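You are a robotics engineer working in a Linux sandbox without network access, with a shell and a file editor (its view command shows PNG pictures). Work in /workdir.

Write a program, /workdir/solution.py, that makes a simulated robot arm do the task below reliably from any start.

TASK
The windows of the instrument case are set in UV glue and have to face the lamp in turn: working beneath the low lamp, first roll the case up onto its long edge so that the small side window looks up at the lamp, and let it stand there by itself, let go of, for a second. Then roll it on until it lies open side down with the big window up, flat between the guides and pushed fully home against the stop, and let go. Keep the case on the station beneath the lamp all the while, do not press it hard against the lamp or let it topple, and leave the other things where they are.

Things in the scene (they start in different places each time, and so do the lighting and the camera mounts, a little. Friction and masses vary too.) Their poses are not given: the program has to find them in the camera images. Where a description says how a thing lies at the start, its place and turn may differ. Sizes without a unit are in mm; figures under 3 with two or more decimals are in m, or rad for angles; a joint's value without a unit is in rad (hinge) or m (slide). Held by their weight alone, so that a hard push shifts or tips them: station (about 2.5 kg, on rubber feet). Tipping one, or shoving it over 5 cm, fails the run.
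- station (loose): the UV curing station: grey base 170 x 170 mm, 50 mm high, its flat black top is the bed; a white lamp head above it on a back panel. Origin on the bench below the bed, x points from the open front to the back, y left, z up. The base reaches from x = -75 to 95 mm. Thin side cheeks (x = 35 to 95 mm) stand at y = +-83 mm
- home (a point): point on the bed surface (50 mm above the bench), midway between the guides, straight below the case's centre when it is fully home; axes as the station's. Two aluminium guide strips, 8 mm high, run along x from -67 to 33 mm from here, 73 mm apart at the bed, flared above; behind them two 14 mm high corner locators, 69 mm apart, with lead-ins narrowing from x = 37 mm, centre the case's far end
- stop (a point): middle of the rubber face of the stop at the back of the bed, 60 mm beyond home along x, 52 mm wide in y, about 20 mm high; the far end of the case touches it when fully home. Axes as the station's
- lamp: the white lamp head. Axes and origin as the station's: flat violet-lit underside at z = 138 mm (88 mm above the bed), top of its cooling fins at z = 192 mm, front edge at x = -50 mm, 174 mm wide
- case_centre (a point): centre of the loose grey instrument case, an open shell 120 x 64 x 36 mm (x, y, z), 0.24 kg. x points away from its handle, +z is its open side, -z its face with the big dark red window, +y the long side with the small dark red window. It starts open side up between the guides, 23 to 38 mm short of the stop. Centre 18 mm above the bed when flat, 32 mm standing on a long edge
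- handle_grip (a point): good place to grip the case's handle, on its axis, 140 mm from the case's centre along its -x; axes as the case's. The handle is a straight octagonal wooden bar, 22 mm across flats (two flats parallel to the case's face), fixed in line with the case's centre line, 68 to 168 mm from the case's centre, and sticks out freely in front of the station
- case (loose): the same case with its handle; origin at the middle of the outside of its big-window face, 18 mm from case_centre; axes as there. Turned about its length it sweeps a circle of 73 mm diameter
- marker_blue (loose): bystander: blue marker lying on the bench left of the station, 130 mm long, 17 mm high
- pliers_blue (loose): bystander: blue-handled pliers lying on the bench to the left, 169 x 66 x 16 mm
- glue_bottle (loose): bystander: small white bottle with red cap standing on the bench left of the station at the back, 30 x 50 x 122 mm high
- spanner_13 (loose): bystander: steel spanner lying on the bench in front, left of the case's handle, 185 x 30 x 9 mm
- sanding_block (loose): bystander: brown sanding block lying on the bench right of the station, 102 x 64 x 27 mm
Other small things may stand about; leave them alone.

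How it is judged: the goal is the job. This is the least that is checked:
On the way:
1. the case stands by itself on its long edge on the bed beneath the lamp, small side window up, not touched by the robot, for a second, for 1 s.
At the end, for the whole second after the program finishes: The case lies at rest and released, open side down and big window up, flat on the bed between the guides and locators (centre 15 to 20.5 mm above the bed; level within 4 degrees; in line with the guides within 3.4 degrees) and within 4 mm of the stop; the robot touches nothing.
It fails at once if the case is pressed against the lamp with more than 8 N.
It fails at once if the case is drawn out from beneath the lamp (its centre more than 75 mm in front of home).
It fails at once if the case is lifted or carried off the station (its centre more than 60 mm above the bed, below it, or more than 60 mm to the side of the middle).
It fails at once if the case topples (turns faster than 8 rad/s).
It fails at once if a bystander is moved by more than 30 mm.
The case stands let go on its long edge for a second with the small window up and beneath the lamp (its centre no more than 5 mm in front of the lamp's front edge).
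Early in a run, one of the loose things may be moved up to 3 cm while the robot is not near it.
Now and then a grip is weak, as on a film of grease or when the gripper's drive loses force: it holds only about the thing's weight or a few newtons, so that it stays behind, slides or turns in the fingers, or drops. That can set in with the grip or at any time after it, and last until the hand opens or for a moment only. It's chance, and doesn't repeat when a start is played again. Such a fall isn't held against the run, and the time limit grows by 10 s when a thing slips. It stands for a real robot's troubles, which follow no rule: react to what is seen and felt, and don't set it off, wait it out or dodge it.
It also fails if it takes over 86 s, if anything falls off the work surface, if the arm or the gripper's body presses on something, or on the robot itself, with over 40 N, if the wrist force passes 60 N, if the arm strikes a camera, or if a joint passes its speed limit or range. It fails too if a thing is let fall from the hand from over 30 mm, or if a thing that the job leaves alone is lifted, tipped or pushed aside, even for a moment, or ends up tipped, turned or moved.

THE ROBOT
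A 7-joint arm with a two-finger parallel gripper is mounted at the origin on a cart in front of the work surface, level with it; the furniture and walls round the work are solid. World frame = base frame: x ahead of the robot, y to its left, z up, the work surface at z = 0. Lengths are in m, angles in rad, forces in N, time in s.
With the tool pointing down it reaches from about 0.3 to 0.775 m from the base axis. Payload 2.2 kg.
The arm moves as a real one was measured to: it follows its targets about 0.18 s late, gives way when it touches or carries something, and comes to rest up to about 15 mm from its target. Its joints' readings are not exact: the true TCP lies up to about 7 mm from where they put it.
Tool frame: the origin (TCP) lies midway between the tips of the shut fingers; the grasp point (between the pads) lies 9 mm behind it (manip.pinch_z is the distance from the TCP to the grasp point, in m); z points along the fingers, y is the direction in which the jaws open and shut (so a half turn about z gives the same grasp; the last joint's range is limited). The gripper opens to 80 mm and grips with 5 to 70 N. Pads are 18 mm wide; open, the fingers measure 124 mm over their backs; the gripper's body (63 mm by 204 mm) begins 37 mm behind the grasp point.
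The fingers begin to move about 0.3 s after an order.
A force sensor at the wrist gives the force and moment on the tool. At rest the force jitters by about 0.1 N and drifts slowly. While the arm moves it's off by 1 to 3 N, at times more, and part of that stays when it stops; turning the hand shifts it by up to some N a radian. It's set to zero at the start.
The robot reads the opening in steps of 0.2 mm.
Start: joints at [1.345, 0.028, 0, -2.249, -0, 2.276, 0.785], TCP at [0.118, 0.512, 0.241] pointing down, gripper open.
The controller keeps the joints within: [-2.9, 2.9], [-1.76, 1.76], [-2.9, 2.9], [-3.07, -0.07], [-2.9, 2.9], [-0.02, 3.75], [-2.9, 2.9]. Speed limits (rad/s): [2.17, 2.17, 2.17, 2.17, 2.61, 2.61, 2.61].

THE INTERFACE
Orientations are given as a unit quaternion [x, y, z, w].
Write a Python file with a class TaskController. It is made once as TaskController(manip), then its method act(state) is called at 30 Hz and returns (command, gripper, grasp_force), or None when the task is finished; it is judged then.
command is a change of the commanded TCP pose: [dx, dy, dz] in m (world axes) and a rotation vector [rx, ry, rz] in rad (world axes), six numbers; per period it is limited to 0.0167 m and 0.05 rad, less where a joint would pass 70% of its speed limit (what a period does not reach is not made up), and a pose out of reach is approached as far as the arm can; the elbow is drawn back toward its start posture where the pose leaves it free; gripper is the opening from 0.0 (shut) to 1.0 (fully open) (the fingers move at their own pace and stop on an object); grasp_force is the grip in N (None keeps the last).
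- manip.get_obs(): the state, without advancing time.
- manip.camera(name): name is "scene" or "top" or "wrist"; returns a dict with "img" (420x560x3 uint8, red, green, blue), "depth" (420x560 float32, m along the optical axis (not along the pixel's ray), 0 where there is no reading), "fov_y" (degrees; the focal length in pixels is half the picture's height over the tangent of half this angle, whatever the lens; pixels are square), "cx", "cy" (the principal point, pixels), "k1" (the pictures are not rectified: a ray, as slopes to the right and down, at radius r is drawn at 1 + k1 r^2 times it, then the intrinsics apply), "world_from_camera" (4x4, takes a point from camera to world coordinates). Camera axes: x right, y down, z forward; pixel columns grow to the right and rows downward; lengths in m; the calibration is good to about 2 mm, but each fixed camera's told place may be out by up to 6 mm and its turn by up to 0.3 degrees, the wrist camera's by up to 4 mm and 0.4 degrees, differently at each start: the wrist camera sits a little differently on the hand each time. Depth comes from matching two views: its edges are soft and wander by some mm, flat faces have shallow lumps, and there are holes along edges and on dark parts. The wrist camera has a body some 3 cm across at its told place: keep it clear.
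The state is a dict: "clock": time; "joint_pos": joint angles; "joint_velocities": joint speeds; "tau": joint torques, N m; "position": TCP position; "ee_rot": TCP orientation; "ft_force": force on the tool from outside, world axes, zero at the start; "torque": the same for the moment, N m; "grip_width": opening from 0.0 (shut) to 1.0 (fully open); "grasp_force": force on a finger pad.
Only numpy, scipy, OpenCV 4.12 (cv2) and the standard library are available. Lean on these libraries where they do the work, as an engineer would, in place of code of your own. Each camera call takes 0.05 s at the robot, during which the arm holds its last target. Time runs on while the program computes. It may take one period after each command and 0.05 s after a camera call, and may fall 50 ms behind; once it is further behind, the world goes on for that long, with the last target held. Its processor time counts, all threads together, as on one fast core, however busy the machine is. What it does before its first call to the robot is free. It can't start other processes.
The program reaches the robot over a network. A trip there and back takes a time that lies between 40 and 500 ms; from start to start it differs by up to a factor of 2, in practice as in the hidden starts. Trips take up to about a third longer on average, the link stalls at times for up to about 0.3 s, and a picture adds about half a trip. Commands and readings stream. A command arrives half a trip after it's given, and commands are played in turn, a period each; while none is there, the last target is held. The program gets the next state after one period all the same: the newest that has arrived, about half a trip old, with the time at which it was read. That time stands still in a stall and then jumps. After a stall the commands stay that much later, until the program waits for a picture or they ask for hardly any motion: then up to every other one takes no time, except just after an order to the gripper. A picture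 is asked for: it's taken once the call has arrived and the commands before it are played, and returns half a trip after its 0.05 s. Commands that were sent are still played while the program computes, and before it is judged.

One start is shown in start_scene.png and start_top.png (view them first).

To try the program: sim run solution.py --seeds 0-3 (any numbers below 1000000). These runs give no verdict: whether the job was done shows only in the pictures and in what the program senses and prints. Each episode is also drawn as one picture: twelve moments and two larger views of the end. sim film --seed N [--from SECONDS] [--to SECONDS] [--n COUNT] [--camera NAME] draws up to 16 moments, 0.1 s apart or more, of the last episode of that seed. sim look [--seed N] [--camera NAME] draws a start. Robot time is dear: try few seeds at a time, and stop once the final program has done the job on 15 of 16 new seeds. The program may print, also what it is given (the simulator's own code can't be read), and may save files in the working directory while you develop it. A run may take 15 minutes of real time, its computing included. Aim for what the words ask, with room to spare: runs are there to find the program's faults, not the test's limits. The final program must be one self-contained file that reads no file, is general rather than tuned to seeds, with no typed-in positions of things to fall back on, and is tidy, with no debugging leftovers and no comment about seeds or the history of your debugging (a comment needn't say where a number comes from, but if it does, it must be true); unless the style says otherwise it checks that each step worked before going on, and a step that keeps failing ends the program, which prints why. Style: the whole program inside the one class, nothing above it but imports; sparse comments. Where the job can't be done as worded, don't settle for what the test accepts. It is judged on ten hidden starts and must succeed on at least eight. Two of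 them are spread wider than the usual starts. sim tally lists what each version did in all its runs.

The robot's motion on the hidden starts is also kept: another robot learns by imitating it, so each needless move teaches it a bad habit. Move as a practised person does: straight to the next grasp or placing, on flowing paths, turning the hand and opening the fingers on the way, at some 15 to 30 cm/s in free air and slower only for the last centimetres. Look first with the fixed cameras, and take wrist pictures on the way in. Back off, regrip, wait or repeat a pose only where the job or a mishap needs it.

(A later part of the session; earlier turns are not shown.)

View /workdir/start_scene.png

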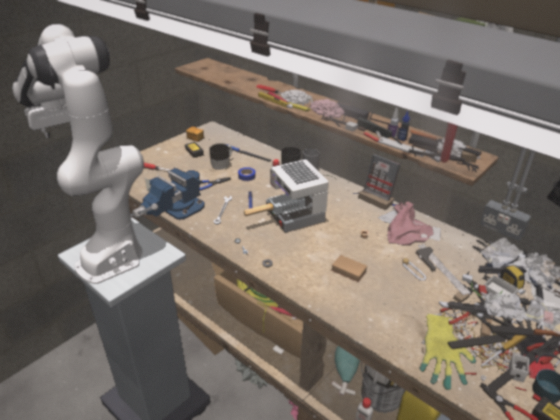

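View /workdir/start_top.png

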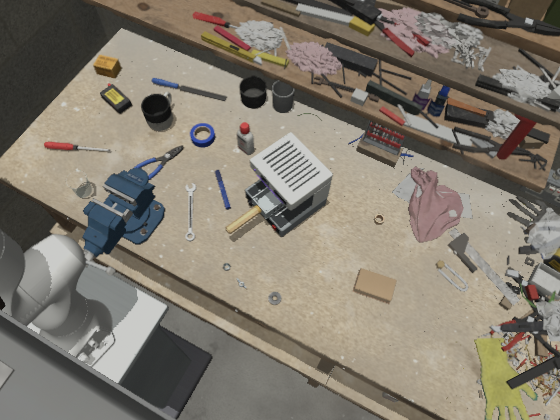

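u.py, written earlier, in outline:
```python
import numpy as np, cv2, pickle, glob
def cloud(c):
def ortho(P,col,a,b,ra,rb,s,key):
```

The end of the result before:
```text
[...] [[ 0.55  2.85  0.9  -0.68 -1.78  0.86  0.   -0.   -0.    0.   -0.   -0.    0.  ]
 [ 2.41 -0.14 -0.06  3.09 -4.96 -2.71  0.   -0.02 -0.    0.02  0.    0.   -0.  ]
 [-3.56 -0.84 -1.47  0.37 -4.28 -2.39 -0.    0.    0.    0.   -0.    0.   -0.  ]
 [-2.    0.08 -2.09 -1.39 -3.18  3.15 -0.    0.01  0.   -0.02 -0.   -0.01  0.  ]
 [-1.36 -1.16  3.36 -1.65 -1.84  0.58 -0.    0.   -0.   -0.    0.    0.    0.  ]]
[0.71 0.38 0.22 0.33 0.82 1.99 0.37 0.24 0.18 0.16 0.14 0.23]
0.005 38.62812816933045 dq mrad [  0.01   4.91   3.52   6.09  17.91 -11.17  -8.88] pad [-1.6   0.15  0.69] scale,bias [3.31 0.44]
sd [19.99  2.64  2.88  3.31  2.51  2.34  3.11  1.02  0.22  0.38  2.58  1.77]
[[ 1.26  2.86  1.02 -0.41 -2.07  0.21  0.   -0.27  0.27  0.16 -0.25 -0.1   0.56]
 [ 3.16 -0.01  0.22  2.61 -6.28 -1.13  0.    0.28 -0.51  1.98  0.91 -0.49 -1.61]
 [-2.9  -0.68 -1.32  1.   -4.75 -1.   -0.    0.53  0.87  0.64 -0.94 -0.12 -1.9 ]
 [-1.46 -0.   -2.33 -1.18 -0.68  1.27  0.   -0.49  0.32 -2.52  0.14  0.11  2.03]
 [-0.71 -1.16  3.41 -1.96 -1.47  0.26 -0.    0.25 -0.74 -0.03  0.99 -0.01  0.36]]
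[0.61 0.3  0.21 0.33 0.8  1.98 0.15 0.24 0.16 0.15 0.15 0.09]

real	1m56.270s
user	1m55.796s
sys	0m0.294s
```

```bash
cd /workdir; cat > solution.py <<'E'
import cv2
import numpy as np
from scipy.optimize import least_squares
from scipy.spatial.transform import Rotation as Rot


class TaskController:
    """Rolls the case by its handle in two quarter turns and pushes it home.

    A stance is (x, y, z, yaw, lean, back, pitch): a point on the handle's axis, the axis' heading,
    and the hand's lean about that axis, its distance back from it and its forward pitch.
    """

    RATE = 30
    BED, GRIP, BITE = .05, .15, .0065
    ROLL_X = (-.036, -.026)
    LEAN, QUARTER = np.pi / 4, np.pi / 2
    AJAR, SQUEEZE, FLATS = .7, 60., .022
    TRIES = 7

    DH = ((0, .333, 0), (0, 0, -1), (0, .316, 1), (.0825, 0, 1), (-.0825, .384, -1), (0, 0, 1), (.088, 0, 1))
    FLANGE, TOOL = .107, .1122
    # The arm's servo and joint reading offsets, as identified from recorded motions and wrist pictures.
    KQ, KX = np.diag([40., 30, 50, 25, 35, 25, 10]), np.diag([400.] * 3 + [15.] * 3)
    DQ, DX = np.diag([4., 6, 5, 5, 3, 2, 1]), np.diag([37.] * 3 + [2.] * 3)
    FRICTION = np.array([.8, 1.05, .6, 1.2, 1.07, .42, .52])
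    BIAS = np.array([-.1, -.44, 0, -.35, .2, -.04, -.22])
    MASSES = np.array([0, 0, 3, 3.6, 1.2, 2, 0, 1.3, 0])
    POSTURE = np.array([0, 1, 1, 1, 1, 1, 0]) * .02
    MISREAD = np.array([0, .0051, .0034, .0064, .0184, -.0112, -.009])
    JOINT_STEP = np.array([.046] * 4 + [.056] * 3)
    MAX_TRIM = np.array([.004] * 3 + [.015] * 3)
    WEIGHT = np.array([1, 1, 1, .15, .15, .15])

    class Failure(Exception):
        pass

    def __init__(self, manip):
        self.manip = manip
        self.rays = {}
        self.mount = None
        self.opening = 1.
        self.steps = self.job()

    def act(self, state):
        self.state = state
        try:
            next(self.steps)
        except StopIteration:
            return None
        except self.Failure as why:
            print("Stopped:", why)
            return None
        return self.follow(self.hand(self.stance)), self.opening, self.SQUEEZE

    # The job

    def job(self):
        self.start_servo()
        self.find_from_above()
        yield from self.travel()
        yield from self.survey()
        stood = False
        for _ in range(self.TRIES):
            face = self.face()
            way = int(np.sign((2 if stood else 1) - face))
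            if not stood and face == 1 and self.standing():
                yield from self.wait(self.let_go + 1.3 - self.state["clock"])
                stood, way = True, 1
            if (yield from self.grasp(-way or 1)):
                sound = yield from self.roll(face, way)
                last = stood and face + way == 2
                if sound and last:
                    yield from self.push_home()
                yield from self.release()
                if sound and not last:
                    continue
            yield from self.back_off()
            yield from self.survey()
            if stood and self.at_home():
                print("Done: the case stood on its edge and now lies home, big window up.")
                return
        raise self.Failure(f"the case is still not in place after {self.TRIES} grips")

    def travel(self):
        goal = self.viewpoint(-1)
        arc = np.array([.04, 0, .03, 0, 0, 0, 0])
        length = np.linalg.norm(self.gap(self.hand(goal), self.ref)[:3])
        yield from self.move(goal, .8 + length / .3, lambda u: arc * 4 * u * (1 - u))

    def viewpoint(self, side):
        return np.r_[self.spot(-.185, 0, .068), side * .68, .17, .33]

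    def back_off(self):
        self.opening = 1.
        goal = self.viewpoint(1 if self.stance[4] > 0 else -1)
        goal[5:] = .11, .4
        yield from self.move(goal, .9)

    def survey(self):
        yield from self.wait(.1)
        for _ in range(3):
            points = self.wrist_points()
            station, case = self.find_station(points), None
            if station is not None:
                self.station = station
                case = self.find_case(points)
            if case is not None:
                self.case = case
                return
            yield from self.move(self.viewpoint(1 if self.stance[4] > 0 else -1), .8)
            yield from self.wait(.2)
        raise self.Failure("the wrist camera cannot make out the station and the case")

    def grip_stance(self, side):
        tilt = self.lie()[3] - self.QUARTER * round(self.lie()[3] / self.QUARTER)
        lean = side * self.LEAN + (tilt if side * tilt < -.06 else 0)
        heading = np.arctan2(self.case[1, 0], self.case[0, 0])
        return np.r_[self.case[:3, 3] - self.GRIP * self.case[:3, 0], heading, lean, 0, 0]

    def grasp(self, side):
        self.opening = self.AJAR
        goal = self.grip_stance(side)
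        if self.stance[5] > .01:
            goal[5] = .018
        else:
            goal[4] -= side * .07
        span = np.abs(goal - self.stance)
        yield from self.move(goal, max(.4 + span[5] / .22, .6 + span[4] / 1.1))
        yield from self.wait(.1)
        case = self.check_case(self.wrist_points())
        if case is None:
            print("The handle is not where it was expected; looking again.")
            return False
        self.case = case
        yield from self.move(self.grip_stance(side), .45)
        self.opening = 0.
        yield from self.wait(2.5, lambda: self.width() < self.FLATS + .0025 and self.state["grasp_force"] > 20)
        yield from self.wait(.1)
        if abs(self.width() - self.FLATS) < .0012:
            return True
        print(f"The fingers missed the handle's flats (opening {self.width() * 1e3:.1f} mm); trying again.")
        yield from self.release()
        return False

    def roll(self, face, way):
        x, y, z, roll, _, _ = self.lie()
        start = (face + (roll / self.QUARTER - face + 2) % 4 - 2) * self.QUARTER
        end = (face + way) * self.QUARTER
        x = np.clip(x, *self.ROLL_X)
        goal = np.r_[self.spot(x - self.GRIP, 0, self.height(end)), self.LEAN * (way or 1), 0, 0]

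        def hump(u):
            rise = self.height(start + (end - start) * u) - (1 - u) * self.height(start) - u * self.height(end)
            return np.array([0, 0, rise, 0, 0, 0, 0])

        yield from self.move(goal, 2.4, hump)
        self.case = self.station @ self.place(x, 0, self.height(end), end)
        return True

    def push_home(self):
        goal = self.stance.copy()
        goal[:4] = self.spot(.008 - self.GRIP, 0, self.height(0))
        yield from self.move(goal, 1.2)
        yield from self.wait(.4)

    def release(self):
        yield from self.wait(.1)
        self.opening = self.AJAR
        if not (yield from self.wait(2.5, lambda: self.width() > self.FLATS + .005)):
            raise self.Failure("the fingers do not open")
        self.let_go = self.state["clock"]

    # The case's state

    def height(self, roll):
        return self.BED + .032 * abs(np.sin(roll)) + .018 * abs(np.cos(roll))

    def lie(self):
        T = np.linalg.inv(self.station) @ self.case
        return np.r_[T[:3, 3], Rot.from_matrix(T[:3, :3]).as_euler("xyz")]

    def face(self):
        return round(self.lie()[3] / self.QUARTER) % 4

    def standing(self):
        x, _, z, roll, _, _ = self.lie()
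        return x > -.048 and abs(z - self.height(self.QUARTER)) < .003 and abs(roll - self.QUARTER) < .1

    def at_home(self):
        x, y, z, roll, _, yaw = self.lie()
        return x > -.003 and abs(y) < .006 and abs(z - self.height(0)) < .002 and abs(roll) > np.pi - .06 and abs(yaw) < .055

    def width(self):
        return self.state["grip_width"] * .08

    # Motion

    def spot(self, x, y, z):
        return np.r_[(self.station @ (x, y, z, 1))[:3], np.arctan2(self.station[1, 0], self.station[0, 0])]

    def hand(self, stance):
        x, y, z, yaw, lean, back, pitch = stance
        return self.place(x, y, z, np.pi + lean, 0, yaw) @ self.place(z=self.BITE - back, pitch=pitch)

    def move(self, goal, seconds, detour=lambda u: 0):
        start, count = self.stance, int(seconds * self.RATE)
        t = (np.arange(count) + .5) / count
        pace = np.sin(np.minimum(1, np.minimum(t, 1 - t) / min(.5, .75 / seconds)) * np.pi / 2) ** 1.5
        for u in np.cumsum(pace) / pace.sum():
            self.stance = start + (goal - start) * u + detour(u)
            yield

    def wait(self, seconds, until=lambda: False):
        for _ in range(round(seconds * self.RATE)):
            if until():
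                return True
            yield
        return until()

    def start_servo(self):
        self.q = self.q_start = self.state["joint_pos"].copy()
        self.ref = self.corrected(self.read_pose())
        self.command = self.read_pose()
        self.stance = np.r_[self.ref[:3, 3] + (0, 0, self.BITE), np.arctan2(self.ref[1, 0], self.ref[0, 0]), 0, 0, 0]
        self.trail = [self.ref] * 20
        self.spots = [self.kinematics(self.q)[0]] * 2
        self.velocity, self.trim, self.rub = np.zeros(6), np.zeros(6), np.zeros(7)
        self.let_go = self.state["clock"]

    def follow(self, goal):
        """One command toward the goal, leading by what friction, damping and inertia hold the arm back."""
        self.velocity = self.velocity / 2 + self.gap(goal, self.ref) / 8
        self.ref = self.shifted(self.ref, self.velocity)
        self.trail = self.trail[1:] + [self.ref]
        pose = self.corrected(self.read_pose())
        spots, linear, J, Jf = self.kinematics(self.q)
        inverse = np.linalg.pinv(J)
        misread = J @ self.MISREAD
        dq = inverse @ np.r_[self.ref[:3, 3] - misread[:3] - spots[8], self.velocity[3:]]
        dq += (np.eye(7) - inverse @ J) @ (self.POSTURE * (self.q_start - self.q))
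        self.q = .98 * (self.q + dq) + .02 * (self.state["joint_pos"] + inverse @ self.gap(self.ref, pose))
        accel = (spots - 2 * self.spots[1] + self.spots[0]) * self.RATE ** 2
        self.spots = [self.spots[1], spots]

        # Readings arrive late, so the error is taken to the nearest of the recent references.
        errors = self.gap(np.array(self.trail[:-6]), pose)
        error = errors[np.argmin(np.linalg.norm(errors * self.WEIGHT, axis=1))]
        error = error / (1 + (np.linalg.norm((errors[-1] - errors[-7])[:3]) / .008) ** 2)
        self.trim = np.clip(self.trim + .02 * error, -self.MAX_TRIM, self.MAX_TRIM)
        urge = dq / .002 + 40 * (inverse @ error) * np.exp(-(dq / .001) ** 2)
        self.rub = np.clip(self.rub + np.clip(urge, -.5, .5), -1, 1)

        torque = (self.FRICTION * self.rub + self.BIAS + (self.DQ + Jf.T @ self.DX @ Jf) @ dq * self.RATE
                  + np.einsum("i,ijk,ik->j", self.MASSES, linear, accel))
        lead = J @ (np.linalg.solve(self.KQ + Jf.T @ self.KX @ Jf, torque) - 1.2 * dq)
        step = self.gap(self.shifted(self.ref, lead + self.trim - misread), self.command)
        step /= max(1, np.linalg.norm(step[:3]) / .016, np.linalg.norm(step[3:]) / .048,
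                    np.abs(inverse @ step / self.JOINT_STEP).max())
        self.command = self.shifted(self.command, step)
        return step

    def kinematics(self, q):
        T, axes, spots = np.eye(4), [], []
        for (a, d, twist), angle in zip(self.DH, q):
            c, s, flat = np.cos(angle), np.sin(angle), 1 - abs(twist)
            T = T @ [[c, -s, 0, a], [s * flat, c * flat, -twist, -d * twist],
                     [s * twist, c * twist, flat, d * flat], [0, 0, 0, 1]]
            axes.append(T[:3, 2])
            spots.append(T[:3, 3])
        spots = np.array(spots + [T[:3, 3] + T[:3, 2] * reach for reach in (self.FLANGE, self.FLANGE + self.TOOL)])
        linear = np.cross(axes, spots[:, None] - spots[:7]) * np.tri(9, 7)[..., None]
        return spots, linear, np.hstack([linear[8], axes]).T, np.hstack([linear[7], axes]).T

    def read_pose(self):
        return self.frame(self.state["position"], Rot.from_quat(self.state["ee_rot"]).as_matrix())

    def corrected(self, pose):
        return self.shifted(pose, self.kinematics(self.state["joint_pos"])[2] @ self.MISREAD)

    # Vision

    def cloud(self, name, shot):
        depth = shot["depth"]
        focal = depth.shape[0] / 2 / np.tan(np.radians(shot["fov_y"]) / 2)
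        if name not in self.rays:
            ray = drawn = (np.dstack(np.indices(depth.shape)[::-1]) - (shot["cx"], shot["cy"])).astype(np.float32) / focal
            for _ in range(2):
                ray = drawn / (1 + shot["k1"] * (ray[..., :1] ** 2 + ray[..., 1:] ** 2))
            self.rays[name] = np.dstack([ray, np.ones_like(depth)]).astype(np.float32)
        spread = cv2.morphologyEx(depth, cv2.MORPH_GRADIENT, np.ones((3, 3), np.uint8))
        solid = (depth > 0) & (spread < 9 * depth / focal)
        return cv2.transform(self.rays[name] * depth[..., None], shot["world_from_camera"][:3]), solid

    def find_from_above(self):
        for name in ("top", "top", "scene"):
            shot = self.manip.camera(name)
            points, solid = self.cloud(name, shot)
            x, y, z = points.transpose(2, 0, 1)
            near = solid & (x > .25) & (np.hypot(x, y) < .9)
            z -= np.median(z[near & (abs(z) < .03)])
            grey = cv2.cvtColor(shot["img"], cv2.COLOR_RGB2HSV)[..., 1] < 60
            lid = cv2.morphologyEx((near & grey & (abs(z - .187) < .022)).astype(np.uint8), cv2.MORPH_CLOSE, np.ones((3, 3)))
            _, labels, stats, _ = cv2.connectedComponentsWithStats(lid)
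            wood = points[near & ~grey & (abs(z - .07) < .03)]
            found = []
            for label in 1 + np.flatnonzero(stats[1:, cv2.CC_STAT_AREA] > 400):
                centre, size, angle = cv2.minAreaRect(points[(labels == label) & near & (abs(z - .187) < .022)][:, :2])
                if not (.11 < min(size) < .18 and .14 < max(size) < .21):
                    continue
                for yaw in np.radians(angle) + np.arange(4) * self.QUARTER:
                    p = self.local(self.place(*centre, yaw=yaw), wood)
                    bar = wood[(abs(p[:, 0] + .175) < .055) & (abs(p[:, 1]) < .035)]
                    if len(bar) > 30:
                        dx, dy = centre - np.median(bar[:, :2], axis=0)
                        found.append((len(bar), self.place(*centre, yaw=np.arctan2(dy, dx)) @ self.place(-.02)))
            if found:
                self.station = max(found, key=lambda f: f[0])[1]
                return
        raise self.Failure("the fixed cameras do not show the station with the case's handle")

    def wrist_points(self):
        shot = self.manip.camera("wrist")
        self.state = self.manip.get_obs()
        read = self.read_pose()
        points, solid = self.cloud("wrist", shot)
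        points = self.local(read, points[::2, ::2][solid[::2, ::2]])
        if self.mount is None:
            self.mount = self.mount_error(points)
        points += self.mount
        x, y, z = points.T
        points = points[(z > .008) | (abs(x) > .025) | (abs(y) < self.width() / 2 - .006)]
        return self.local(np.linalg.inv(self.corrected(read)), points)

    def mount_error(self, points):
        """The wrist camera's offset, from where it sees the pads of the open fingers."""
        x, y, z = points.T
        near = (abs(x) < .02) & (abs(z + .012) < .013) & (abs(abs(y) - .045) < .015)
        left, right = y[near & (y > 0)], y[near & (y < 0)]
        if min(len(left), len(right)) < 40:
            return np.zeros(3)
        middle = (np.percentile(left, 2) + np.percentile(right, 98)) / 2
        pads = near & (abs(abs(y - middle) - .043) < .002)
        return np.clip([.008 - np.percentile(x[pads], 85), -middle, -.0172 - np.percentile(z[pads], 15)], -.006, .006)

    def find_station(self, points):
        S = self.station
        x, y, z = self.local(S, points).T
        bench = points[(abs(z) < .012) & (abs(x + .1) < .1) & (abs(y) < .2)]
        if len(bench) < 200:
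            return None
        S, _ = self.fit(lambda p: p[:, 2], bench, S, (0, 0, .02, .05, .05, 0), .001)
        points = points[(z > .015) & (abs(x) < .16) & (abs(y) < .15)]
        for scale, margin in ((.01, .05), (.003, .015), (.001, .006)):
            p = self.local(S, points)
            keep = (self.off_station(p) < margin) & ((abs(p[:, 2] - .087) > .047) | (abs(p[:, 1]) > .06))
            if keep.sum() < 200:
                return None
            S, share = self.fit(self.off_station, points[keep], S, (.03, .03, 0, 0, 0, .15), scale)
        return S if share > .5 else None

    def case_points(self, points):
        x, y, z = self.local(self.station, points).T
        return points[(abs(y) < .065) & (z > .06) & (z < .125) & (x > -.26) & (x < .03)]

    def find_case(self, points):
        points = self.case_points(points)
        if len(points) < 300:
            return None
        p = self.local(self.station, points)
        bar = p[p[:, 0] < np.percentile(p[:, 0], .5) + .08]
        x, y, z = np.percentile(bar[:, 0], .5) + .168, np.median(bar[:, 1]), np.percentile(bar[:, 2], 90) - .011
        slack = (.01, .01, .01, .3, .05, .1)
        case, _ = max((self.fit(self.off_case, points[::2], self.station @ self.place(x, y, z, roll), slack, .004)
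                       for roll in (0, self.QUARTER)), key=lambda f: f[1])
        case, share = self.fit(self.off_case, points, case, slack, .001)
        if share < .8:
            return None
        # The box looks the same after half a turn: the camera sees into it only through the open side.
        p = self.local(case, points)
        facing = np.sign(self.local(case, self.ref[:3, 3] - .09 * self.ref[:3, 2])[2])
        depth = facing * p[(abs(p[:, 0]) < .054) & (abs(p[:, 1]) < .0305), 2]
        is_open = np.sum(depth < .012) > np.sum(depth > .015)
        return case if is_open == (facing > 0) else case @ self.place(roll=np.pi)

    def check_case(self, points):
        points = self.case_points(points)
        if len(points) < 300:
            return None
        case, _ = self.fit(self.off_case, points, self.case, (.002, .01, .01, .03, .03, .05), .003)
        case, share = self.fit(self.off_case, points, case, (.001, .003, .003, .02, .02, .02), .001)
        shift = np.linalg.norm((case - self.case) @ (-self.GRIP, 0, 0, 1))
        return case if share > .8 and shift < .009 else None

    def fit(self, distance, points, T, slack, scale):
        """Moves frame T until the points lie on the model; also returns the share of them that do."""
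        free = np.flatnonzero(slack)
        points = np.asfortranarray(self.local(T, points[::max(1, len(points) // 700)]))

        def moved(v):
            d = np.zeros(6)
            d[free] = v * np.take(slack, free)
            return self.shifted(np.eye(4), d)

        best = least_squares(lambda v: np.concatenate([distance(self.local(moved(v), points)) / scale, v]),
                             np.zeros(len(free)), loss="cauchy", ftol=2e-3, max_nfev=12)
        return T @ moved(best.x), np.mean(np.abs(best.fun[:len(points)]) * scale < .002)

    def off_station(self, p):
        return np.minimum(self.box(p, (.01, 0, 0), (.085, .085, .049), .005),
                          self.box(p, (.0225, 0, .165), (.0725, .087, .027), .005))

    def off_case(self, p):
        shell = np.abs(self.box(p, (0, 0, 0), (.06, .032, .018), .002) + .00125) - .00125
        y, z = np.abs(p[:, 1]), np.abs(p[:, 2])
        bar = np.maximum(np.maximum(y, z), (y + z) * np.sqrt(.5)) - self.FLATS / 2
        return np.minimum(shell, np.maximum(bar, np.abs(p[:, 0] + .114) - .054))

    # Geometry

    @staticmethod
    def box(p, centre, half, radius):
        d = [np.abs(p[:, i] - centre[i]) - half[i] + radius for i in range(3)]
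        outside = np.sqrt(sum(np.maximum(side, 0) ** 2 for side in d))
        return outside + np.minimum(np.maximum.reduce(d), 0) - radius

    @staticmethod
    def frame(position, rotation):
        T = np.eye(4)
        T[:3, :3], T[:3, 3] = rotation, position
        return T

    def place(self, x=0., y=0., z=0., roll=0., pitch=0., yaw=0.):
        return self.frame((x, y, z), Rot.from_euler("xyz", (roll, pitch, yaw)).as_matrix())

    def shifted(self, T, d):
        return self.frame(T[:3, 3] + d[:3], cv2.Rodrigues(d[3:])[0] @ T[:3, :3])

    @staticmethod
    def gap(A, B):
        return np.concatenate([A[..., :3, 3] - B[:3, 3], Rot.from_matrix(A[..., :3, :3] @ B[:3, :3].T).as_rotvec()], -1)

    @staticmethod
    def local(T, points):
        return (points - T[:3, 3]) @ T[:3, :3]
E
cat > tail.py <<'E'

import pickle,time
Base=TaskController
def six(T): return np.r_[T[:3,3]*1e3,np.degrees(Rot.from_matrix(T[:3,:3]).as_euler('xyz'))].round(1)
np.set_printoptions(suppress=True,linewidth=200)
class TaskController(Base):
    def __init__(s,manip):
        s.log=[];s.pics=[];s.ev=[]
        class M:
            get_obs=staticmethod(manip.get_obs)
            @staticmethod
            def camera(n):
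                c=manip.camera(n);s.pics.append((n,c,manip.get_obs(),getattr(s,'station',None),getattr(s,'case',None),getattr(s,'ref',None)));return c
        super().__init__(M)
    def act(s,st):
        c=super().act(st)
        if c is None:
            fn=f'/workdir/d/s{int(time.time()*1000)}.pkl';print(fn)
            pickle.dump((s.log,s.pics,s.station),open(fn,'wb'))
        else: s.log.append((st,s.ref,s.command,s.opening,s.stance,s.trim))
        return c
    def survey(s):
        S=s.station;yield from super().survey();print('%.1f survey dS'%s.state['clock'],six(np.linalg.inv(S)@s.station),'S',six(s.station),'C',six(np.linalg.inv(s.station)@s.case))
    def check_case(s,p,*a,**k):
        c=super().check_case(p,*a,**k);print('%.1f check'%s.state['clock'],None if c is None else six(np.linalg.inv(s.station)@c));return c
E
cat > tt.py <<'E'
import os;os.environ['OMP_NUM_THREADS']='1';os.environ['OPENBLAS_NUM_THREADS']='1'
from u import *
from solution import *
import time
np.set_printoptions(precision=1,suppress=True,linewidth=200)
def six(T): return np.r_[T[:3,3]*1e3,np.degrees(Rot.from_matrix(T[:3,:3]).as_euler('xyz'))]
class M:
    def __init__(s,c,st=None): s.c=c;s.st=st
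    def camera(s,n): return s.c
    def get_obs(s): return s.st
if __name__=='__main__':
  for fn in sorted(glob.glob('d/p*')):
    d=pickle.load(open(fn,'rb'))
    for n in('top','scene'):
        f=TaskController(M(d[n]));t=time.time()
        try: f.find_from_above();print(n,six(f.station),time.time()-t)
        except f.Failure as e: print(n,e)
  for fn in sorted(glob.glob('d/r*')):
    log,pics=pickle.load(open(fn,'rb'));f=TaskController(M(pics[0][1]));f.find_from_above();S0=f.station;print(six(S0))
    for i,(n,c,s) in enumerate(pics[2:]):
        f.manip=M(c,s);t=time.time();p=f.wrist_points();f.ref=f.read_pose();t1=time.time()
        if i in(0,1,5):
            f.station=S0;f.station=f.find_station(p);f.case=f.find_case(p)
        else: f.case=f.check_case(p)
        print(i,six(f.station),six(np.linalg.inv(f.station)@f.case),six(f.case@f.place(-.15)),np.array([t1-t,time.time()-t1])*1e3)
E
python3 tt.py
```

```text
Traceback (most recent call last):
  File "/workdir/tt.py", line 16, in <module>
    try: f.find_from_above();print(n,six(f.station),time.time()-t)
         ~~~~~~~~~~~~~~~~~^^
  File "/workdir/solution.py", line 308, in find_from_above
    centre, size, angle = cv2.minAreaRect(points[(labels == label) & near & (abs(z - .187) < .022)][:, :2])
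                          ~~~~~~~~~~~~~~~^^^^^^^^^^^^^^^^^^^^^^^^^^^^^^^^^^^^^^^^^^^^^^^^^^^^^^^^^^^^^^^^^^
cv2.error: OpenCV(4.12.0) /io/opencv/modules/imgproc/src/convhull.cpp:143: error: (-215:Assertion failed) total >= 0 && (depth == CV_32F || depth == CV_32S) in function 'convexHull'
```

```bash
cd /workdir; python3 - <<'E'
s=open('solution.py').read()
s=s.replace("        depth = shot[\"depth\"]\n","        depth = shot[\"depth\"].astype(np.float32)\n")
s=s.replace("""                centre, size, angle = cv2.minAreaRect(points[(labels == label) & near & (abs(z - .187) < .022)][:, :2])""","""                centre, size, angle = cv2.minAreaRect(points[(labels == label) & high][:, :2].copy())""")
s=s.replace("""            lid = cv2.morphologyEx((near & grey & (abs(z - .187) < .022)).astype(np.uint8), cv2.MORPH_CLOSE, np.ones((3, 3)))
""","""            high = near & grey & (abs(z - .187) < .022)
            lid = cv2.morphologyEx(high.astype(np.uint8), cv2.MORPH_CLOSE, np.ones((3, 3)))
""")
open('solution.py','w').write(s)
E
python3 tt.py; python3 -c "
import pickle,glob
d=pickle.load(open(glob.glob('d/p*')[0],'rb'));print(d['top']['depth'].dtype)"
```

```text
top [ 551.  -331.2    0.     0.     0.   -23.8] 0.13587141036987305
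scene the fixed cameras do not show the station with the case's handle
top [ 588.7 -268.2    0.     0.     0.   -25.3] 0.09726691246032715
scene the fixed cameras do not show the station with the case's handle
top [ 543.7 -321.2    0.     0.     0.   -36.3] 0.10405921936035156
scene [ 532.8 -326.9    0.     0.     0.   -40.5] 0.07763528823852539
top [ 560.8 -284.4    0.     0.     0.   -33.4] 0.07171249389648438
scene the fixed cameras do not show the station with the case's handle
[ 567.5 -288.5    0.     0.     0.   -28.7]
0 [ 571.2 -289.3    1.     0.1   -0.3  -28.3] [-31.3   1.4  68.4   2.4  -0.1  -0.5] [ 412.6 -200.7   68.3    2.4   -0.4  -28.9] [ 53.  167.7]
1 [ 571.1 -289.2    1.     0.1   -0.4  -28.3] [-31.5   1.6  67.6   0.6   0.4  -0.3] [ 412.1 -200.7   68.5    0.7    0.   -28.7] [ 23.6 149.4]
2 [ 571.1 -289.2    1.     0.1   -0.4  -28.3] [-32.9  -0.1  67.9   1.6  -0.1  -0.9] [ 410.8 -200.4   67.5    1.7   -0.5  -29.2] [26.2 44.4]
3 [ 571.1 -289.2    1.     0.1   -0.4  -28.3] [-32.6  -0.6  67.9   1.9  -0.2  -0.9] [ 410.9 -200.9   67.4    2.    -0.5  -29.2] [23.6 37. ]
4 [ 571.1 -289.2    1.     0.1   -0.4  -28.3] [-32.5   3.3  64.4   0.5   0.1  -1.4] [ 413.4 -196.5   64.4    0.6   -0.3  -29.7] [24.  59.5]
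5 [ 572.3 -283.1   -3.     0.1    0.   -27. ] [-30.3  -3.5  68.5   2.5  -0.2  -3.1] [ 414.  -197.2   65.     2.5   -0.2  -30.1] [ 24.1 197.8]
[ 505.5 -313.5    0.     0.     0.   -34.7]
0 [ 518.6 -312.3    0.4    0.1   -0.   -32.6] [-22.6   3.3  67.2  -0.9   0.4   1.1] [ 373.5 -219.    68.4   -0.8    0.3  -31.5] [ 86.9 236.3]
1 [ 518.8 -311.8    0.1    0.     0.1  -32.5] [-23.1   2.7  67.5  -1.6   0.1   0.9] [ 373.  -218.8   68.2   -1.6    0.2  -31.5] [ 21.6 172.9]
2 [ 518.8 -311.8    0.1    0.     0.1  -32.5] [-23.   -0.3  66.7   0.3   0.1   0.1] [ 372.5 -219.6   67.3    0.3    0.2  -32.3] [22.6 32.8]
3 [ 518.8 -311.8    0.1    0.     0.1  -32.5] [-23.   -1.3  66.9   0.   -0.   -0.1] [ 372.3 -220.    67.1    0.1    0.1  -32.5] [20.9 21.1]
4 [ 518.8 -311.8    0.1    0.     0.1  -32.5] [-24.2   4.1  65.2   0.1  -0.4   0.1] [ 374.  -215.1   64.4    0.1   -0.4  -32.4] [18.5 32.1]
5 [ 521.9 -305.3   -2.3    0.    -0.1  -29.9] [-21.8  -4.6  67.4  -0.4   0.2  -3.2] [ 375.  -216.4   65.1   -0.4    0.   -33.1] [ 21.3 174.8]
[ 539.8 -293.4    0.     0.     0.   -28.3]
0 [ 547.3 -292.2    1.4    0.1   -0.   -28.7] [-18.9   4.6  67.4  -2.5   0.2   2.6] [ 398.1 -213.2   69.3   -2.4    0.2  -26.1] [ 67.9 134.1]
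1 [ 546.8 -291.9    1.2    0.1   -0.   -29.2] [-18.2   1.7  68.1  -2.    0.    2. ] [ 398.2 -213.1   69.3   -1.8   -0.   -27.2] [ 35.5 180.4]
2 [ 546.8 -291.9    1.2    0.1   -0.   -29.2] [-18.2   0.2  67.6  -1.3  -0.    1.6] [ 398.  -213.5   68.8   -1.2   -0.   -27.6] [26.5 31.5]
3 [ 546.8 -291.9    1.2    0.1   -0.   -29.2] [-18.2  -0.2  67.9   0.   -0.2   1.6] [ 397.9 -213.8   68.6    0.2   -0.2  -27.6] [27.4 30.5]
4 [ 546.8 -291.9    1.2    0.1   -0.   -29.2] [-19.4   2.4  65.5  -0.3  -0.4   1.8] [ 397.9 -211.3   65.7   -0.2   -0.4  -27.5] [27.6 41.8]
5 [ 548.8 -286.9   -1.3    0.1   -0.2  -27.1] [-17.5  -3.6  67.9   0.3   0.2  -0.9] [ 398.8 -211.7   66.4    0.4   -0.   -28. ] [ 25.8 182.7]
float32
```

```bash
cd /workdir; python3 - <<'E'
s=open('solution.py').read()
a=s.index("    def wrist_points");b=s.index("    def find_station")
s=s[:a]+'''    def calibrate_wrist(self):
        """Finds the wrist camera's told place on the hand, and its offset from where it sees the open fingers' pads."""
        shot = self.manip.camera("wrist")
        self.camera_to_hand = np.linalg.inv(shot["world_from_camera"]) @ self.read_pose()
        points, solid = self.cloud("wrist", shot)
        x, y, z = self.local(self.read_pose(), points[solid & (shot["depth"] < .15)]).T
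        near = (abs(x) < .02) & (abs(z + .012) < .013) & (abs(abs(y) - .045) < .015)
        left, right = y[near & (y > 0)], y[near & (y < 0)]
        if min(len(left), len(right)) > 150:
            middle = (np.percentile(left, 2) + np.percentile(right, 98)) / 2
            pads = near & (abs(abs(y - middle) - .043) < .002)
            seen = np.percentile(x[pads], 85), middle, np.percentile(z[pads], 15)
            self.mount = np.clip(np.subtract(self.PAD, seen), -.006, .006)

    def wrist_points(self):
        shot = self.manip.camera("wrist")
        self.state = self.manip.get_obs()
        read = shot["world_from_camera"] @ self.camera_to_hand
        points, solid = self.cloud("wrist", shot)
        points = self.local(read, points[::2, ::2][solid[::2, ::2]]) + self.mount
        x, y, z = points.T
        points = points[(z > .008) | (abs(x) > .025) | (abs(y) < self.width() / 2 - .006)]
        return self.local(np.linalg.inv(self.corrected(read)), points)

'''+s[b:]
s=s.replace("self.mount = None","self.mount = np.zeros(3)").replace("        self.find_from_above()\n","        self.calibrate_wrist()\n        self.find_from_above()\n").replace("    TRIES = 7\n","    PAD = (.008, 0, -.0172)\n    TRIES = 7\n")
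s=s.replace('''("top", "top", "scene")''','''("top", "scene", "top", "top")''')
open('solution.py','w').write(s)
s=open('tt.py').read()
s=s.replace("    for i,(n,c,s) in enumerate(pics[2:]):","    f.manip=M(*pics[3][1:]);f.state=pics[3][2];f.calibrate_wrist()\n    for i,(n,c,s) in enumerate(pics[2:]):")
open('tt.py','w').write(s)
E
python3 tt.py | tail -21; cat solution.py tail.py > dev.py; sim run dev.py --seeds 4
```

```text
[ 567.5 -288.5    0.     0.     0.   -28.7]
0 [ 570.6 -284.8    2.4    0.1   -0.4  -28.3] [-31.2   1.4  68.3   3.   -0.1  -0.5] [ 412.1 -196.3   69.4    3.1   -0.4  -28.9] [ 18.8 155.1]
1 [ 570.6 -284.7    2.2    0.1   -0.3  -28.4] [-31.2   1.3  67.5  -0.4   0.3  -0.4] [ 411.9 -196.4   69.5   -0.4   -0.   -28.8] [ 25.8 146.8]
2 [ 570.6 -284.7    2.2    0.1   -0.3  -28.4] [-31.5   0.4  67.9   1.1  -0.1  -0.8] [ 411.8 -196.1   68.7    1.2   -0.5  -29.2] [20.8 35.3]
3 [ 570.6 -284.7    2.2    0.1   -0.3  -28.4] [-31.3  -0.   67.8   1.7  -0.1  -0.9] [ 411.9 -196.4   68.7    1.8   -0.4  -29.3] [18.8 30.4]
4 [ 570.6 -284.7    2.2    0.1   -0.3  -28.4] [-30.8  -1.8  67.8   0.5  -0.   -1.3] [ 412.  -197.2   68.8    0.6   -0.4  -29.7] [20.2 30.6]
5 [ 570.  -282.5    1.     0.    -0.   -27.1] [-30.6  -3.8  67.4   1.5   0.4  -3.2] [ 411.4 -196.3   69.3    1.5    0.3  -30.3] [ 17.7 151. ]
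[ 505.5 -313.5    0.     0.     0.   -34.7]
0 [ 519.  -307.9    2.3    0.1   -0.1  -32.6] [-22.6   3.2  67.6  -2.2   0.2   1. ] [ 373.8 -214.6   70.1   -2.1    0.1  -31.6] [ 15.1 150.9]
1 [ 519.3 -307.4    2.     0.     0.   -32.5] [-23.    2.7  67.4  -1.6   0.2   0.9] [ 373.4 -214.4   69.9   -1.6    0.2  -31.5] [ 18.4 155.4]
2 [ 519.3 -307.4    2.     0.     0.   -32.5] [-23.    0.   66.4   0.3   0.1   0.1] [ 373.2 -214.9   68.8    0.3    0.2  -32.3] [19.3 35.6]
3 [ 519.3 -307.4    2.     0.     0.   -32.5] [-23.   -0.8  66.6   0.    0.   -0.1] [ 373.  -215.1   68.7    0.1    0.1  -32.5] [16.3 25.1]
4 [ 519.3 -307.4    2.     0.     0.   -32.5] [-22.5  -1.4  67.8  -1.   -0.4   0.1] [ 372.9 -216.3   68.9   -0.9   -0.3  -32.4] [18.6 32.3]
5 [ 520.  -305.5    2.3    0.    -0.2  -30. ] [-21.9  -4.7  67.2  -0.9   0.2  -3.2] [ 373.  -216.3   69.4   -0.9    0.   -33.2] [ 16.9 167.4]
[ 539.8 -293.4    0.     0.     0.   -28.3]
0 [ 547.4 -289.     1.4    0.1    0.   -28.8] [-18.9   4.6  67.5  -2.5   0.2   2.7] [ 398.3 -210.    69.4   -2.4    0.2  -26.1] [ 17.3 138.5]
1 [ 547.1 -288.8    1.4    0.1   -0.   -29.2] [-18.    1.7  68.4  -2.   -0.2   2.1] [ 398.6 -210.1   69.3   -1.9   -0.2  -27.2] [ 18.7 147.5]
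2 [ 547.1 -288.8    1.4    0.1   -0.   -29.2] [-18.    0.4  67.4  -1.4  -0.    1.6] [ 398.6 -210.2   68.7   -1.2   -0.   -27.6] [21.1 27.8]
3 [ 547.1 -288.8    1.4    0.1   -0.   -29.2] [-18.    0.   67.7   0.   -0.2   1.6] [ 398.4 -210.5   68.6    0.2   -0.2  -27.6] [20.2 28.1]
4 [ 547.1 -288.8    1.4    0.1   -0.   -29.2] [-18.6  -0.4  68.3  -0.5  -0.3   1.8] [ 397.4 -211.1   68.9   -0.4   -0.3  -27.4] [16.1 24.1]
5 [ 548.  -286.     1.6    0.1   -0.2  -27.1] [-17.5  -3.5  67.9   0.3   0.2  -0.9] [ 398.1 -210.8   69.3    0.4   -0.   -28. ] [ 13.4 165.6]
seed 4: ran (31.05 s, 0.07 s of it while the program computed)
  peaks (forces smoothed over 0.04 s; joint_speed as a share of its limit): {'wrist_N': 11.01, 'joint_speed': 0.7}
  printed:
    4.0 survey dS [ 7.5 13.6  1.8  0.1 -0.   3.5] S [ 521.  -307.5    1.8    0.1   -0.   -31.3] C [-22.9   2.3  67.7  -2.2   0.2  -0.2]
    5.5 check [-23.5  -0.6  67.1   0.2  -0.1  -1. ]
    13.6 check [-25.9  -2.3  81.1  89.5  -0.2  -0.8]
    21.1 survey dS [-0.  -0.2  0.7 -0.  -0.2 -0.5] S [ 520.9 -307.7    2.5    0.    -0.3  -31.8] C [ -7.4   2.3  68.1 179.9  -0.1   0.7]
    22.3 check [ -7.2   1.8  67.5 179.7  -0.1   0.4]
    29.6 survey dS [ 0.2  0.1  0.1  0.  -0.  -0. ] S [ 521.1 -307.6    2.7    0.1   -0.3  -31.8] C [   4.7    0.1   67.9 -179.9   -0.1    0.5]
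    Done: the case stood on its edge and now lies home, big window up.
    /workdir/d/s1799218672758.pkl
seed 4 drawn, picture: /workdir/pics/film_10_4.png
1 run
```

```bash
cd /workdir; cat > pl.py <<'E'
import sys
from tt import *
fn=sys.argv[1] if len(sys.argv)>1 and sys.argv[1][0] in'd/' else sorted(glob.glob('d/s*'))[int(sys.argv[1]) if len(sys.argv)>1 else -1]
log,pics,S=pickle.load(open(fn,'rb'));f=TaskController(None);Si=np.linalg.inv(S)
t=np.array([l[0]['clock'] for l in log]);A=[];R=[];cor=[]
for l in log:
    f.state=l[0];H=f.corrected(f.read_pose());A.append(six(Si@H@f.place(z=-f.BITE,roll=np.pi)));R.append(six(Si@l[1]@f.place(z=-f.BITE,roll=np.pi)))
    cor.append(min((Si@H@[0,y,-.0462,1])[2] for y in(.102,-.102))*1e3)
A=np.array(A);R=np.array(R);k=(t>float(sys.argv[2]))&(t<float(sys.argv[3])) if len(sys.argv)>2 else t>4.5
Fo=np.array([l[0]['ft_force'] for l in log])@S[:3,:3];Mo=np.array([l[0]['torque'] for l in log])@S[:3,:3];Mo[:,0]+=1.55*np.sin(np.radians(A[:,3]))
print('min corner',min(cor))
c=np.clip
cv2.imwrite('p.png',plot([('x',t[k],c(np.c_[A[k,0],R[k,0]],-195,-130)),('y',t[k],c(np.c_[A[k,1],R[k,1]],-8,8)),('z',t[k],c(np.c_[A[k,2],R[k,2]],62,92)),('lean',t[k],np.c_[A[k,3],R[k,3]]),('pitch yaw',t[k],c(np.c_[A[k,4:],R[k,5]],-3,3)),('F',t[k],Fo[k]),('M',t[k],Mo[k]),
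 ('width',t[k],c(np.array([l[0]['grip_width']*80 for l in log])[k],20,28)),('grip',t[k],np.array([[l[0]['grasp_force'],l[3]*80,l[0]['grip_width']*80] for l in log])[k])],W=1800,H=200))
ims=[p[1]['img'][...,::-1] for p in pics[2:] if p[0]=='wrist'];ims+=[ims[0]*0]*(-len(ims)%3)
cv2.imwrite('m.png',np.vstack([np.hstack(ims[i:i+3]) for i in range(0,len(ims),3)]))
E
python3 pl.py
```

View /workdir/p.png

View /workdir/m.png

```text
min corner 21.02603876663141
```

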